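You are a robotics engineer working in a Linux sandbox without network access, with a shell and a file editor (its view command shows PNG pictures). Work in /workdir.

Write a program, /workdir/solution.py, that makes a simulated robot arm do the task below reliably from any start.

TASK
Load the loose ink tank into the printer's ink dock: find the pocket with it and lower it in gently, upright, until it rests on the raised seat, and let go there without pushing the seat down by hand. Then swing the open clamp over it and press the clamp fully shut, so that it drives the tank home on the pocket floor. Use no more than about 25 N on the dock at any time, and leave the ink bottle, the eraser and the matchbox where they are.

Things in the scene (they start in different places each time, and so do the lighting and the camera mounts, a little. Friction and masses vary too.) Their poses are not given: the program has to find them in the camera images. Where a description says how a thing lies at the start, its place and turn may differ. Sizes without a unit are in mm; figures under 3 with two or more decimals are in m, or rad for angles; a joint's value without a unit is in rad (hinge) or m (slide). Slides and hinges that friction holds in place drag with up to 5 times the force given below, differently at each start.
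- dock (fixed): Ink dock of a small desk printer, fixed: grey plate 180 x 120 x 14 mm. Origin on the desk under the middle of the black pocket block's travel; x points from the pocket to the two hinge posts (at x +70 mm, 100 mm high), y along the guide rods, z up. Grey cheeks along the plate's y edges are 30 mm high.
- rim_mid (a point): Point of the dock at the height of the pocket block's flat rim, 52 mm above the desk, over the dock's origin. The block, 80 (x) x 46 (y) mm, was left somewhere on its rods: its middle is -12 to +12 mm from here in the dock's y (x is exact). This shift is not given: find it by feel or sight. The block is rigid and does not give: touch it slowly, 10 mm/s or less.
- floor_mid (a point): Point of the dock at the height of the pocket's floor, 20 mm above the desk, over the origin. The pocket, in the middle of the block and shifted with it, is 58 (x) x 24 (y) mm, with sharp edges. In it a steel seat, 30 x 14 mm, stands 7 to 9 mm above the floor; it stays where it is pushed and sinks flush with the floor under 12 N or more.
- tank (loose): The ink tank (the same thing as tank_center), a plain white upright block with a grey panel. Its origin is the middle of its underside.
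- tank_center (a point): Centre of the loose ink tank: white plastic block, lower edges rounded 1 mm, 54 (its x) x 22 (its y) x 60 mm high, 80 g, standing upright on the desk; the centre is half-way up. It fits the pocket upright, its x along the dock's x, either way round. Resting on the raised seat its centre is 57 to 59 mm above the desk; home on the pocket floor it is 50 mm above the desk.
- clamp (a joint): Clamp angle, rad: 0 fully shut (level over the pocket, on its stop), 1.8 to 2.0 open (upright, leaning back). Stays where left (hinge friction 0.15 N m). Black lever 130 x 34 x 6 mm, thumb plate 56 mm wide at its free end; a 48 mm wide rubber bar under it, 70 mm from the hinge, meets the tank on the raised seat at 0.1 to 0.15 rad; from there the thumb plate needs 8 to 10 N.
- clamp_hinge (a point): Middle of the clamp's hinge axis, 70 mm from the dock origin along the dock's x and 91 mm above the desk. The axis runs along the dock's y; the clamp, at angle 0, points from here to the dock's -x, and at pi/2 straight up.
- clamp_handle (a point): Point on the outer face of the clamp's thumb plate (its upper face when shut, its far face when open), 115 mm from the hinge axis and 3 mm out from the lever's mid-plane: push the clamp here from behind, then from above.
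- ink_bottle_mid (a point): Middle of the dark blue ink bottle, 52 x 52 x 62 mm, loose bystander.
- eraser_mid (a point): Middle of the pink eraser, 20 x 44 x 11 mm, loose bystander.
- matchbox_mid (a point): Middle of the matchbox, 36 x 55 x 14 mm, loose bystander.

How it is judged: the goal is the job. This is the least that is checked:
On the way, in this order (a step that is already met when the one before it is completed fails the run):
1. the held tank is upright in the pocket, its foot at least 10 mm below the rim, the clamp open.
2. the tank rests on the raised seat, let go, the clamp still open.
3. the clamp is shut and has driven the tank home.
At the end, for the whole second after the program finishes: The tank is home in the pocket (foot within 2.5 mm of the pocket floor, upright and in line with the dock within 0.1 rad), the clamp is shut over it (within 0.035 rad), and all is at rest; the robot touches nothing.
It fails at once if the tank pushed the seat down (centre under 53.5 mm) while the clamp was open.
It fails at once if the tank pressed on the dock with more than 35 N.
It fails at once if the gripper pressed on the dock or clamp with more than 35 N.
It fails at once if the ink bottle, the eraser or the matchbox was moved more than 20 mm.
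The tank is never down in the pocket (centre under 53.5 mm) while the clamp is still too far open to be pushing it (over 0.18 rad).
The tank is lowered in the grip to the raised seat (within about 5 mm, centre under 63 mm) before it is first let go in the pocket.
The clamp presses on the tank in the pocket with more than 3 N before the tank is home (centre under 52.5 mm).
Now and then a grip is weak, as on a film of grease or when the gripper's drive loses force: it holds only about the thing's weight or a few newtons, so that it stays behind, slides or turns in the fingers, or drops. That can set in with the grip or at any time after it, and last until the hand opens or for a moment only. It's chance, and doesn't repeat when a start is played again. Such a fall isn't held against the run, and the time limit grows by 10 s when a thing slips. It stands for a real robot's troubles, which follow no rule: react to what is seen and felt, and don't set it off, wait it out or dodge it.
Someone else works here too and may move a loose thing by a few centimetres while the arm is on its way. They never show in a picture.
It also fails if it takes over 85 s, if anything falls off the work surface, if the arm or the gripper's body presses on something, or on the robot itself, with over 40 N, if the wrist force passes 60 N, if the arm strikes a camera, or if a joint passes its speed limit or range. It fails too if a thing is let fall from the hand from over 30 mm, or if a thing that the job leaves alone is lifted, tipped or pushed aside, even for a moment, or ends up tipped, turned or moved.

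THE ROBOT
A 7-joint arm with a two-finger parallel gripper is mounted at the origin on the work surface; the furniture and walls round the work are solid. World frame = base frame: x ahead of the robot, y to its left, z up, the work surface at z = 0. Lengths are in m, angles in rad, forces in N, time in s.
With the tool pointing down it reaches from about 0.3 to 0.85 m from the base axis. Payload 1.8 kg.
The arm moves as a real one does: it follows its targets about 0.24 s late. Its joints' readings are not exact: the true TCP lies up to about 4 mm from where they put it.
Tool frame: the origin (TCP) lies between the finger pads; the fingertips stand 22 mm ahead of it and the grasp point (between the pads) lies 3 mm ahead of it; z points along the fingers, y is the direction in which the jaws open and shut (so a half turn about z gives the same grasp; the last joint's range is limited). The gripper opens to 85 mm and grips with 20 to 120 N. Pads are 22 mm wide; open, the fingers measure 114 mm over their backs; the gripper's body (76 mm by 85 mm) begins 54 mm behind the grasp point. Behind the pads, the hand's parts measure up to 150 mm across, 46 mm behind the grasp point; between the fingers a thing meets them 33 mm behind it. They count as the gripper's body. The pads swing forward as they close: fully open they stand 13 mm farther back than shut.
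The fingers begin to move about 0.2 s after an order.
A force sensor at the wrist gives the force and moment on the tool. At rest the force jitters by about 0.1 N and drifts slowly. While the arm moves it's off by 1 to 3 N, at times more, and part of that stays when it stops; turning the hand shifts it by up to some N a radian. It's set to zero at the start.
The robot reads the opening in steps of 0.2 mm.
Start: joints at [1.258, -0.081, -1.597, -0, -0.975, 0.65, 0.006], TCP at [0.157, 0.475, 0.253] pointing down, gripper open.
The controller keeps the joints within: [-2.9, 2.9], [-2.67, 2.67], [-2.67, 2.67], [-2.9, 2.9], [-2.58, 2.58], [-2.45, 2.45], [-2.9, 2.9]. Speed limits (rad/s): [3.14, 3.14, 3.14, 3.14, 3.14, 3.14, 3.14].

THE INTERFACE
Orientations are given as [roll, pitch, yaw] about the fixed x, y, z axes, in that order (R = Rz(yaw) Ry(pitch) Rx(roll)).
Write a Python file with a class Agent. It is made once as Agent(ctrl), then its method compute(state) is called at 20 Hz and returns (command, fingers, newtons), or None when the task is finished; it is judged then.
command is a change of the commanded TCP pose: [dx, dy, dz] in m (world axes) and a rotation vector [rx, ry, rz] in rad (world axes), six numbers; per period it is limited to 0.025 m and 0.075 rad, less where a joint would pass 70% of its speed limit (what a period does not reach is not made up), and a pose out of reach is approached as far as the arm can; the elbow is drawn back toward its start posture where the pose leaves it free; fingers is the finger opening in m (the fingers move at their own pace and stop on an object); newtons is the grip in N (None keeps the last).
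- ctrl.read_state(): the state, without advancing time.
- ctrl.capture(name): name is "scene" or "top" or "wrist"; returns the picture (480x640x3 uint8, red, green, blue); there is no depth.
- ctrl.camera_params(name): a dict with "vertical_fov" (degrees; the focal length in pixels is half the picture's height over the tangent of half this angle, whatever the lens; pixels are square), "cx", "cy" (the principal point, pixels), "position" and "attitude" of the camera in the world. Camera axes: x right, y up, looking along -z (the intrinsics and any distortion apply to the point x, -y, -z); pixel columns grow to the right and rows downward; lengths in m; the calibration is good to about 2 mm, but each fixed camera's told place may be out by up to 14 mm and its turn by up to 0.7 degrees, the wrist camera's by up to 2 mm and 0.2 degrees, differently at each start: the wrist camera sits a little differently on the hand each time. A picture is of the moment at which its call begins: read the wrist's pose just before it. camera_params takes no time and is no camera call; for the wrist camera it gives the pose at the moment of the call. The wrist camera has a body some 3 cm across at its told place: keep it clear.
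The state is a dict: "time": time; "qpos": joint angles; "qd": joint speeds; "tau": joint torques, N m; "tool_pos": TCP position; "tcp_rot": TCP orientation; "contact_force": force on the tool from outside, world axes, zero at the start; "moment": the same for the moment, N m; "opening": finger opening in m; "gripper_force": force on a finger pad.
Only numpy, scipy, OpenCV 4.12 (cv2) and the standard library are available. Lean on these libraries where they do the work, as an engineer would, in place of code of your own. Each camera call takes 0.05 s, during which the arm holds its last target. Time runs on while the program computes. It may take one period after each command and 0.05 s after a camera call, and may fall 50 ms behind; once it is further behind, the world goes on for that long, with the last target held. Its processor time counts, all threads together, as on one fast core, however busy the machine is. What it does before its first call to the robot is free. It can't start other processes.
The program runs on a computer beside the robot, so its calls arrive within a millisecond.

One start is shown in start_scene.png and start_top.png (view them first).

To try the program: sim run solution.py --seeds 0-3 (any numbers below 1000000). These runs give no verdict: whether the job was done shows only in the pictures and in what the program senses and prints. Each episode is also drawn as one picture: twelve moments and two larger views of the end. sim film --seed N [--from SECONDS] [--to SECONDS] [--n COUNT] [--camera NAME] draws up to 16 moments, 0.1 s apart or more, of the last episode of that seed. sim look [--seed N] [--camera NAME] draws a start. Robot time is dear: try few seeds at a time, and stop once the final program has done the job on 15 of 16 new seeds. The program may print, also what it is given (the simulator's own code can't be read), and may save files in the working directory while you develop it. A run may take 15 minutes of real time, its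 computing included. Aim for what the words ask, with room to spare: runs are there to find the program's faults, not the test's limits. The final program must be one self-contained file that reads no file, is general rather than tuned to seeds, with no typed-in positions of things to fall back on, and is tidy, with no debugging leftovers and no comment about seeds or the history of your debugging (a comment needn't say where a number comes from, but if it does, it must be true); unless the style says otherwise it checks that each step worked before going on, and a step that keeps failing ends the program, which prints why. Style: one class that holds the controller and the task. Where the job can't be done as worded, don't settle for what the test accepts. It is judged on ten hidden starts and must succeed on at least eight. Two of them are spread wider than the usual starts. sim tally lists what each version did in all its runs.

View /workdir/start_scene.png

View /workdir/start_top.png

```bash
cd /workdir; ls -la; sim --help; sim run --help; sim look --help; sim film --help; nproc; python3 -V
```

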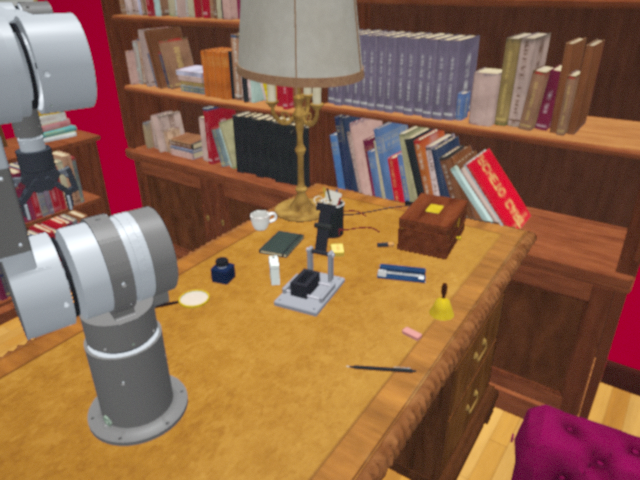

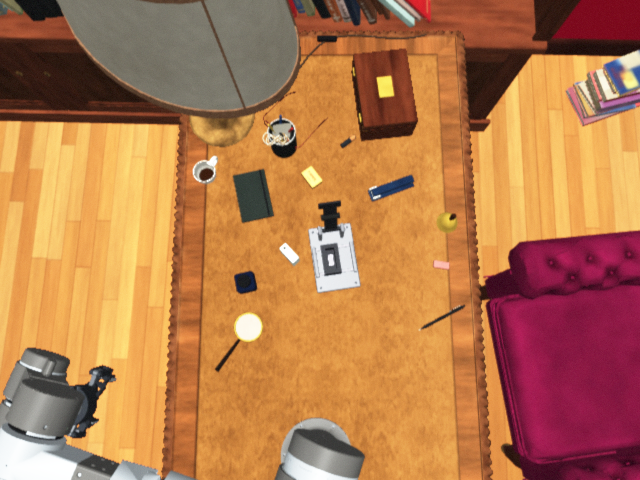

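```text
total 936
drwxr-xr-x  3 agent agent   4096 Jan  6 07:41 .
drwxr-xr-x 23 root  root    4096 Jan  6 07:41 ..
drwxr-xr-x  2 agent agent   4096 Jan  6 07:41 pics
-rw-r--r--  1 agent agent 467914 Jan  1  1970 start_scene.png
-rw-r--r--  1 agent agent 475126 Jan  1  1970 start_top.png
usage: sim [-h] {run,look,film,tally} ...

positional arguments:
  {run,look,film,tally}

options:
  -h, --help            show this help message and exit
usage: sim run [-h] [--seeds SEEDS] [--film] program

positional arguments:
  program

options:
  -h, --help     show this help message and exit
  --seeds SEEDS
  --film
usage: sim look [-h] [--seed SEED] [--camera CAMERA]

options:
  -h, --help       show this help message and exit
  --seed SEED
  --camera CAMERA
usage: sim film [-h] [--seed SEED] [--from START] [--to STOP] [--n N]
                [--camera CAMERA]

options:
  -h, --help       show this help message and exit
  --seed SEED
  --from START
  --to STOP
  --n N
  --camera CAMERA
4
Python 3.13.15
```

```bash
cd /workdir; for s in 0 1 2 3 4 5 6 7; do sim look --seed $s --camera top; done; sim look --seed 0 --camera wrist; sim look --seed 1; ls pics; sim tally
```

```text
picture: /workdir/pics/look_1.png
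picture: /workdir/pics/look_2.png
picture: /workdir/pics/look_3.png
picture: /workdir/pics/look_4.png
picture: /workdir/pics/look_5.png
picture: /workdir/pics/look_6.png
picture: /workdir/pics/look_7.png
picture: /workdir/pics/look_8.png
picture: /workdir/pics/look_9.png
picture: /workdir/pics/look_10.png
look_1.png
look_10.png
look_2.png
look_3.png
look_4.png
look_5.png
look_6.png
look_7.png
look_8.png
look_9.png
no runs yet
```

```bash
cd /workdir; python3 -c "
import cv2,numpy as np
I=[cv2.imread(f'pics/look_{i}.png') for i in range(1,11)]
print([i.shape for i in I])
cv2.imwrite('m.png',np.vstack([np.hstack([i[:,130:530] for i in I[k:k+4]]) for k in (0,4)]))
cv2.imwrite('m2.png',np.hstack(I[8:]))
"
```

View /workdir/m.png

View /workdir/m2.png

```text
[(480, 640, 3), (480, 640, 3), (480, 640, 3), (480, 640, 3), (480, 640, 3), (480, 640, 3), (480, 640, 3), (480, 640, 3), (480, 640, 3), (480, 640, 3)]
```

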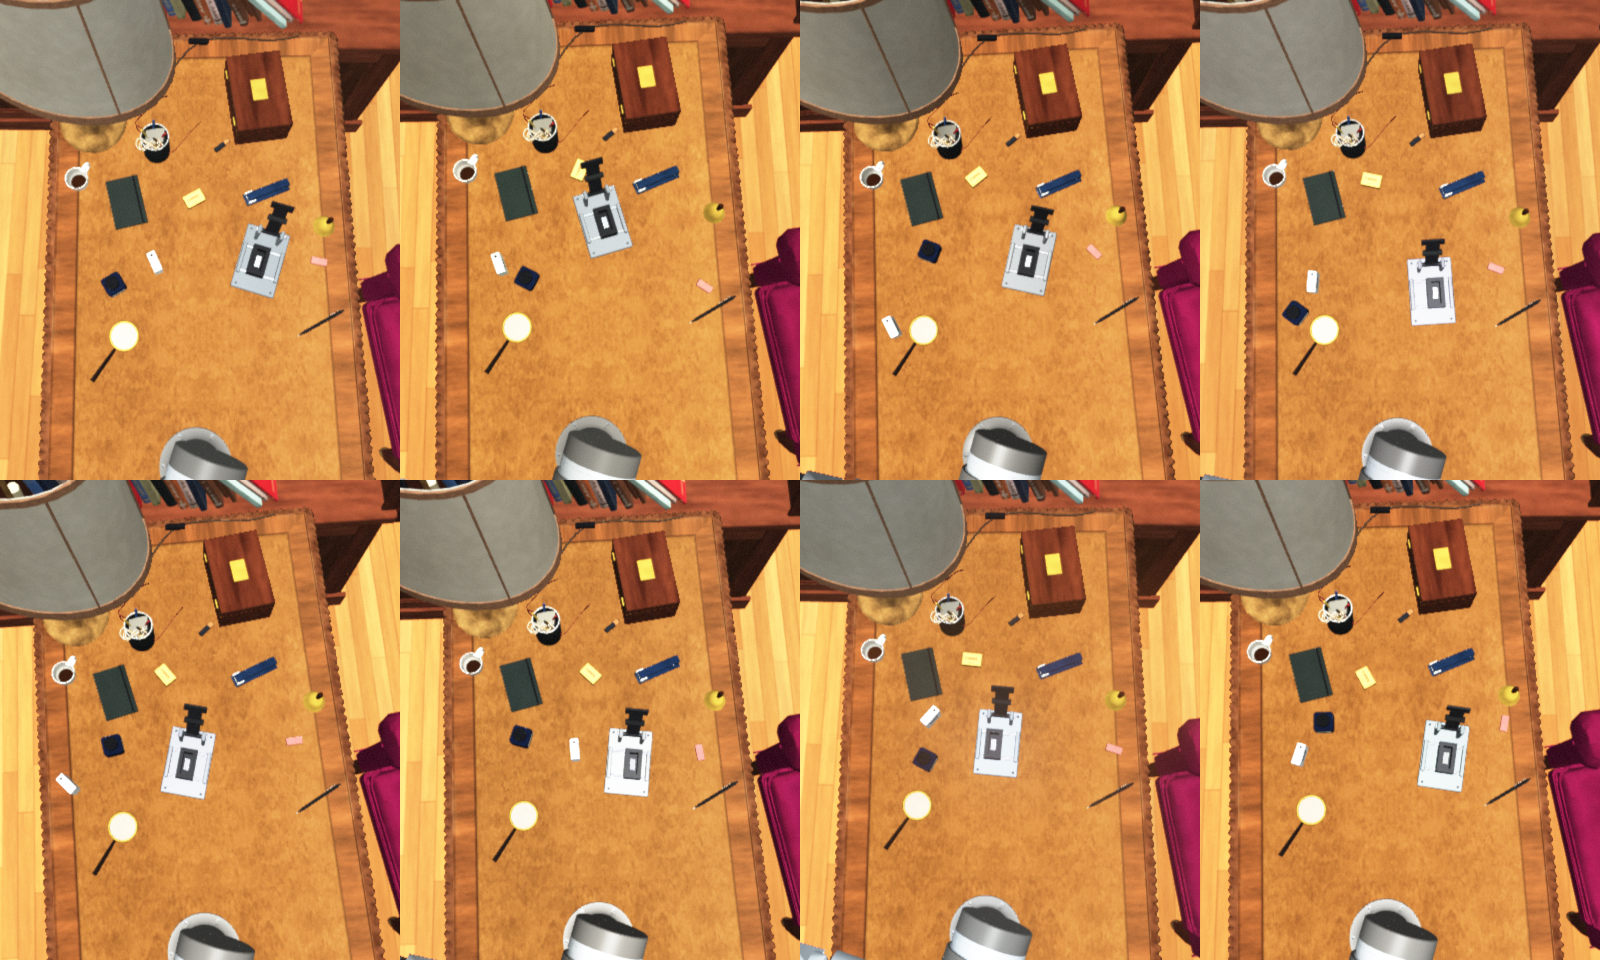

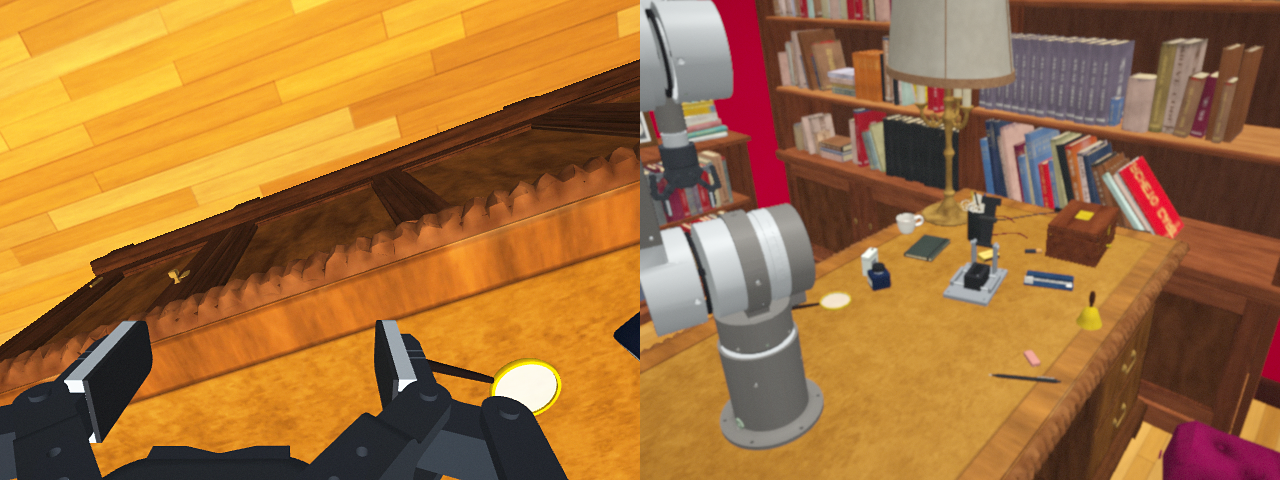

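```bash
cd /workdir; mkdir -p d; cat > probe.py <<'E'
import numpy as np, cv2, pickle, time, os
from scipy.spatial.transform import Rotation as Rot
class Agent:
    def __init__(s,c):
        s.c=c
    def compute(s,st):
        c=s.c
        out={'st':st}
        for n in ('top','scene','wrist'):
            out[n]=(c.camera_params(n),c.capture(n))
            print(n,out[n][0])
        print(st)
        k=len(os.listdir('/workdir/d'))
        pickle.dump(out,open(f'/workdir/d/p{k}_{int(time.time()*1000)%100000}.pkl','wb'))
        return None
E
sim run probe.py --seeds 0-1; ls d
```

```text
seed 0: ran (1.45 s)
  peaks (forces smoothed over 0.04 s; joint_speed as a share of its limit): {'wrist_N': 0.88, 'joint_speed': 0.01}
  printed:
    top {'vertical_fov': 48.947224209142966, 'cx': 322.6031483931846, 'cy': 238.97448868752795, 'position': array([0.3093091 , 0.01356251, 1.42970853]), 'attitude': array([ 0.19514431, -0.00177914, -1.57391128])}
    scene {'vertical_fov': 49.17606842943936, 'cx': 313.23559676422684, 'cy': 240.15739532822406, 'position': array([-0.40054545, -0.74517786,  0.71803257]), 'attitude': array([ 1.11581651,  0.03563055, -0.9320619 ])}
    wrist {'vertical_fov': 63.62486987268697, 'cx': 323.56483345647945, 'cy': 244.4610910725034, 'position': array([0.20431835, 0.53861086, 0.36286085]), 'attitude': array([-0.33436033,  0.00117466, -0.3192126 ])}
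    {'time': 0.0, 'qpos': array([ 1.25816406e+00, -7.57839525e-02, -1.60901069e+00,  1.28589762e-03,
           -9.77251748e-01,  6.50399579e-01,  6.20767035e-03]), 'qd': array([-0.00286896,  0.01908928, -0.03425744,  0.00466146, -0.0102121 ,
            0.01035374,  0.00035547]), 'tau': array([-1.17257021e-02, -3.37457594e+01,  3.69815114e+01, -1.71196948e+00,
            2.19533622e+00,  2.72698691e-02,  1.32902174e-02]), 'tool_pos': array([0.15441516, 0.46938135, 0.24419508]), 'tcp_rot': array([-3.14042718,  0.01929297,  1.25202833]), 'contact_force': array([0., 0., 0.]), 'moment': array([-0.0039634 , -0.00256367, -0.00596158]), 'gripper_force': 0.0, 'opening': 0.085355}
seed 1: ran (1.45 s)
  peaks (forces smoothed over 0.04 s; joint_speed as a share of its limit): {'wrist_N': 0.88, 'joint_speed': 0.01}
  printed:
    top {'vertical_fov': 48.947224209142966, 'cx': 322.6031483931846, 'cy': 238.97448868752795, 'position': array([0.29919111, 0.00589179, 1.41887282]), 'attitude': array([ 0.17135164,  0.00180505, -1.58954967])}
    scene {'vertical_fov': 49.17606842943936, 'cx': 313.23559676422684, 'cy': 240.15739532822406, 'position': array([-0.38091342, -0.72445625,  0.71304002]), 'attitude': array([ 1.12117401,  0.0056723 , -0.91849058])}
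    wrist {'vertical_fov': 63.62486987268697, 'cx': 323.56483345647945, 'cy': 244.4610910725034, 'position': array([0.20431815, 0.53861068, 0.36285788]), 'attitude': array([-0.33436033,  0.00117466, -0.3192126 ])}
    {'time': 0.0, 'qpos': array([ 1.25816882e+00, -7.57795885e-02, -1.60901733e+00,  1.28115780e-03,
           -9.77250403e-01,  6.50412174e-01,  6.19825837e-03]), 'qd': array([-0.00258604,  0.01980778, -0.03056625,  0.00633518, -0.00996924,
            0.00888519,  0.00090975]), 'tau': array([-9.79495112e-03, -3.37313927e+01,  3.69884180e+01, -1.69486763e+00,
            2.20813382e+00,  3.27876581e-02,  1.30652748e-02]), 'tool_pos': array([0.15441287, 0.4693755 , 0.24418973]), 'tcp_rot': array([-3.14043187,  0.01931518,  1.25204224]), 'contact_force': array([0., 0., 0.]), 'moment': array([ 0.00588295, -0.01345991,  0.00398225]), 'gripper_force': 0.0, 'opening': 0.085355}
2 run
p0_81068.pkl
p1_81095.pkl
```

```bash
cd /workdir; cat > t0.py <<'E'
import pickle,glob,numpy as np,cv2
from scipy.spatial.transform import Rotation as Rot
np.set_printoptions(precision=4,suppress=True)
ims=[]
for f in sorted(glob.glob('d/p*.pkl')):
    o=pickle.load(open(f,'rb')); st=o['st']; p=o['wrist'][0]
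    R=Rot.from_euler('xyz',st['tcp_rot']); C=Rot.from_euler('xyz',p['attitude'])
    print(R.inv().apply(p['position']-st['tool_pos']),(R.inv()*C).as_matrix())
    p,im=o['top']; f=240/np.tan(np.radians(p['vertical_fov'])/2); C=Rot.from_euler('xyz',p['attitude'])
    X,Y=np.meshgrid(np.arange(1.0,0.15,-.001),np.arange(.45,-.45,-.001),indexing='ij')
    P=C.inv().apply(np.c_[X.ravel(),Y.ravel(),0*X.ravel()+.014]-p['position'])
    u=(p['cx']+f*P[:,0]/-P[:,2]).reshape(X.shape);v=(p['cy']-f*P[:,1]/-P[:,2]).reshape(X.shape)
    ims.append(cv2.remap(im[...,::-1].copy(),u.astype('f4'),v.astype('f4'),cv2.INTER_CUBIC))
cv2.imwrite('m.png',np.hstack(ims))
E
python3 t0.py
```

View /workdir/m.png

```text
[ 0.0791  0.0256 -0.1202] [[-0.0004  0.9508  0.3099]
 [ 1.      0.0004  0.0001]
 [ 0.      0.3099 -0.9508]]
[ 0.0791  0.0256 -0.1202] [[-0.0004  0.9508  0.3099]
 [ 1.      0.0004  0.0002]
 [ 0.      0.3099 -0.9508]]
```

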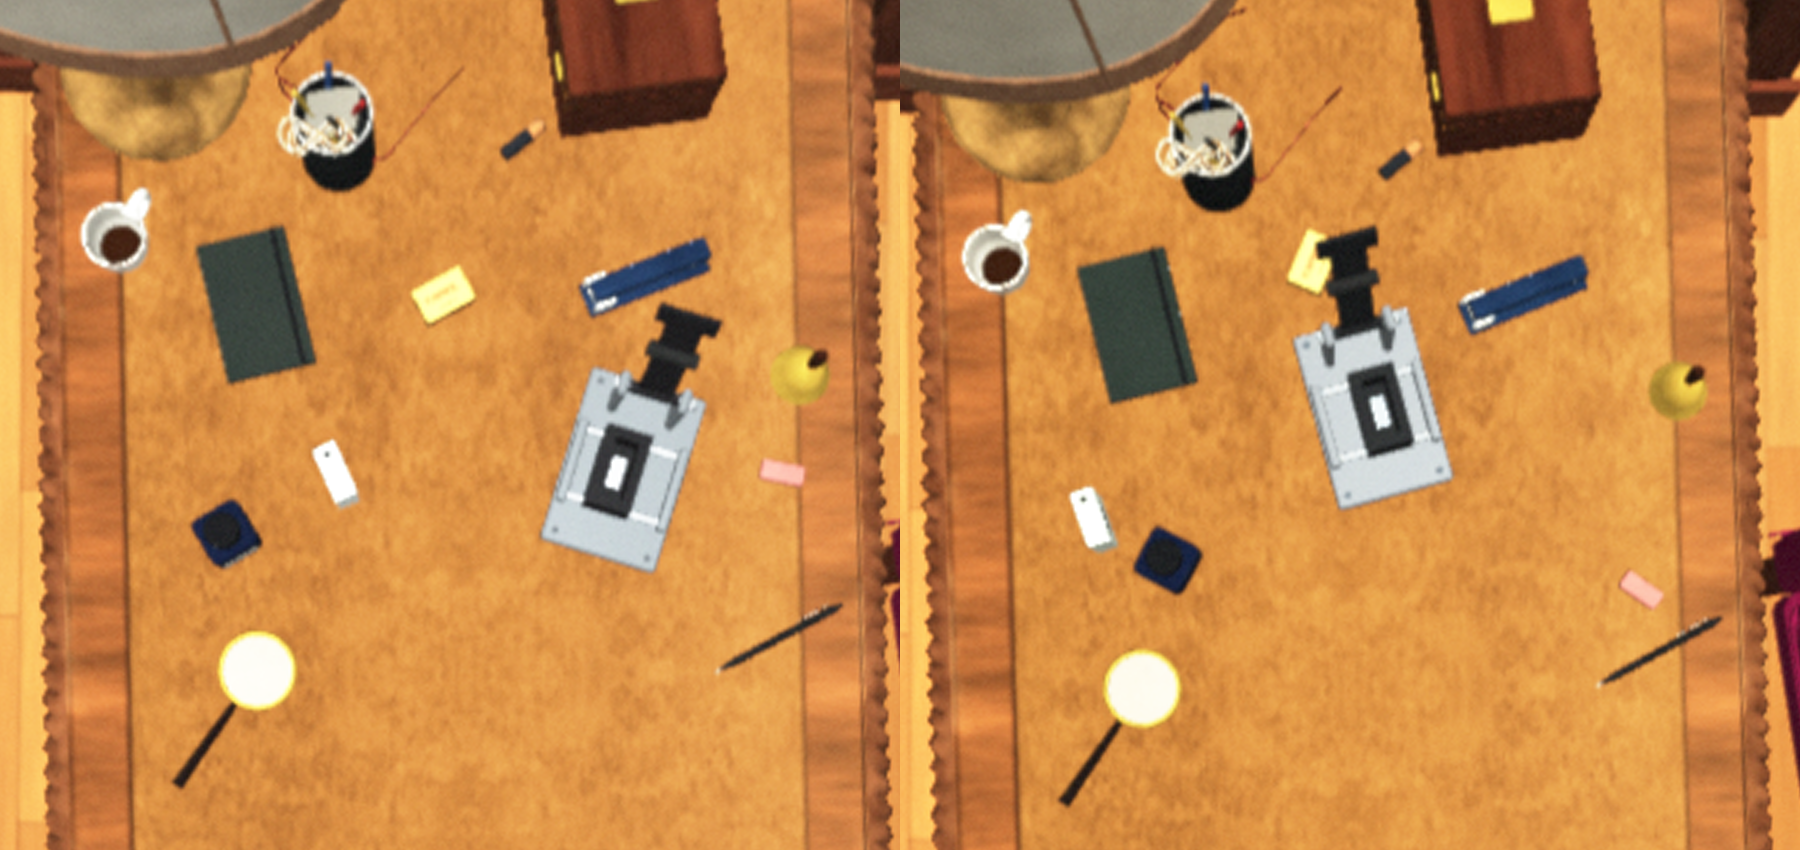

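```bash
cd /workdir; cat > probe2.py <<'E'
import numpy as np, cv2, pickle
from scipy.spatial.transform import Rotation as Rot
np.set_printoptions(precision=4,suppress=True,linewidth=200)
def att(yaw,t=0.315): return Rot.from_euler('z',yaw)*Rot.from_euler('y',-t)*Rot.from_euler('x',np.pi)
class Agent:
    def __init__(s,c):
        s.c=c; s.g=s.run(); s.log=[]; s.pics=[]; s.f=.085
    def compute(s,st):
        s.st=st
        r=next(s.g,None)
        if r is None:
            pickle.dump((s.log,s.pics),open('/workdir/d/e.pkl','wb')); return None
        s.log.append((st,s.p.copy(),s.R.as_rotvec()))
        return r,s.f,40
    def move(s,p,R,T):
        p0,R0=s.p.copy(),s.R; n=int(T*20); rv=(R*R0.inv()).as_rotvec()
        for i in range(1,n+1):
            a=i/n; a=a**3*(10-15*a+6*a*a)
            q=p0+a*(np.array(p)-p0); Q=Rot.from_rotvec(a*rv)*R0
            d=np.r_[q-s.p,(Q*s.R.inv()).as_rotvec()]; s.p,s.R=q,Q
            yield d
        for i in range(16): yield np.zeros(6)
        st=s.c.read_state(); pr=s.c.camera_params('wrist'); s.pics.append((st,pr,s.c.capture('wrist')))
        print(st['time'],st['tool_pos']-s.p,(Rot.from_euler('xyz',st['tcp_rot'])*s.R.inv()).as_rotvec(),st['qpos'],st['contact_force'])
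    def run(s):
        s.p=s.st['tool_pos'].copy(); s.R=Rot.from_euler('xyz',s.st['tcp_rot'])
        yield from s.move(s.p,s.R,.1)
        yield from s.move([.50,-.17,.25],att(-.27),3)
        yield from s.move([.49,-.165,.16],att(-.27),1.2)
        yield from s.move([.50,-.17,.11],att(-.27),1.2)
        yield from s.move([.49,-.165,.20],att(-.27),1.2)
        yield from s.move([.49,.11,.18],att(.38),2)
        s.f=.05
        yield from s.move([.50,.11,.11],att(.38),1.2)
        s.f=0
        yield from s.move([.50,.11,.12],att(.38),1.2)
E
sim run probe2.py --seeds 0; python3 -c "
import pickle,cv2,numpy as np
l,p=pickle.load(open('d/e.pkl','rb'))
I=[x[2][...,::-1] for x in p]
cv2.imwrite('m.png',np.vstack([np.hstack(I[1:4]),np.hstack(I[5:8])]))"
```

View /workdir/m.png

```text
seed 0: ran (19.2 s)
  peaks (forces smoothed over 0.04 s; joint_speed as a share of its limit): {'wrist_N': 1.23, 'joint_speed': 0.41}
  printed:
    0.9 [-0. -0. -0.] [-0.0001  0.0001  0.0001] [ 1.2582 -0.0757 -1.6091  0.0013 -0.9773  0.6504  0.0062] [-0.1708  0.0182 -0.0229]
    4.75 [0.0026 0.0053 0.0092] [-0.0066 -0.0195 -0.0003] [-0.3237 -0.3303 -1.8454  0.0171 -0.9146  0.3768 -0.0555] [ 5.8342 -8.6765  2.5887]
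    6.8 [0.0024 0.0054 0.0092] [-0.0061 -0.0186 -0.0004] [-0.3198 -0.3143 -2.0124  0.0171 -0.8557  0.2536 -0.0546] [ 5.9455 -8.5982  2.7129]
    8.85 [0.0024 0.0053 0.0092] [-0.0063 -0.0185 -0.0004] [-0.324  -0.2262 -2.0468  0.0198 -0.7873  0.1997 -0.0619] [ 5.9082 -8.6222  2.66  ]
    10.9 [0.0023 0.0054 0.009 ] [-0.0061 -0.0181 -0.0004] [-0.3197 -0.3446 -1.9557  0.0163 -0.887   0.3099 -0.053 ] [ 6.0439 -8.6141  2.5144]
    13.75 [0.0024 0.0053 0.0091] [ 0.0062 -0.0188 -0.0005] [ 0.1844 -0.3649 -2.0079  0.068  -0.8896  0.2808 -0.2114] [ 4.8584 -4.0371  2.5557]
    15.8 [0.0023 0.0054 0.0092] [ 0.0061 -0.0184 -0.0004] [ 0.1794 -0.2643 -2.075   0.0762 -0.8049  0.1989 -0.2307] [ 5.0572 -3.9018  2.6107]
    17.85 [0.0023 0.0054 0.0091] [ 0.0064 -0.0181 -0.0006] [ 0.1794 -0.2767 -2.0643  0.0754 -0.815   0.2121 -0.2285] [ 5.0183 -3.9041  2.3009]
seed 0 drawn, picture: /workdir/pics/film_3_0.png
1 run
```

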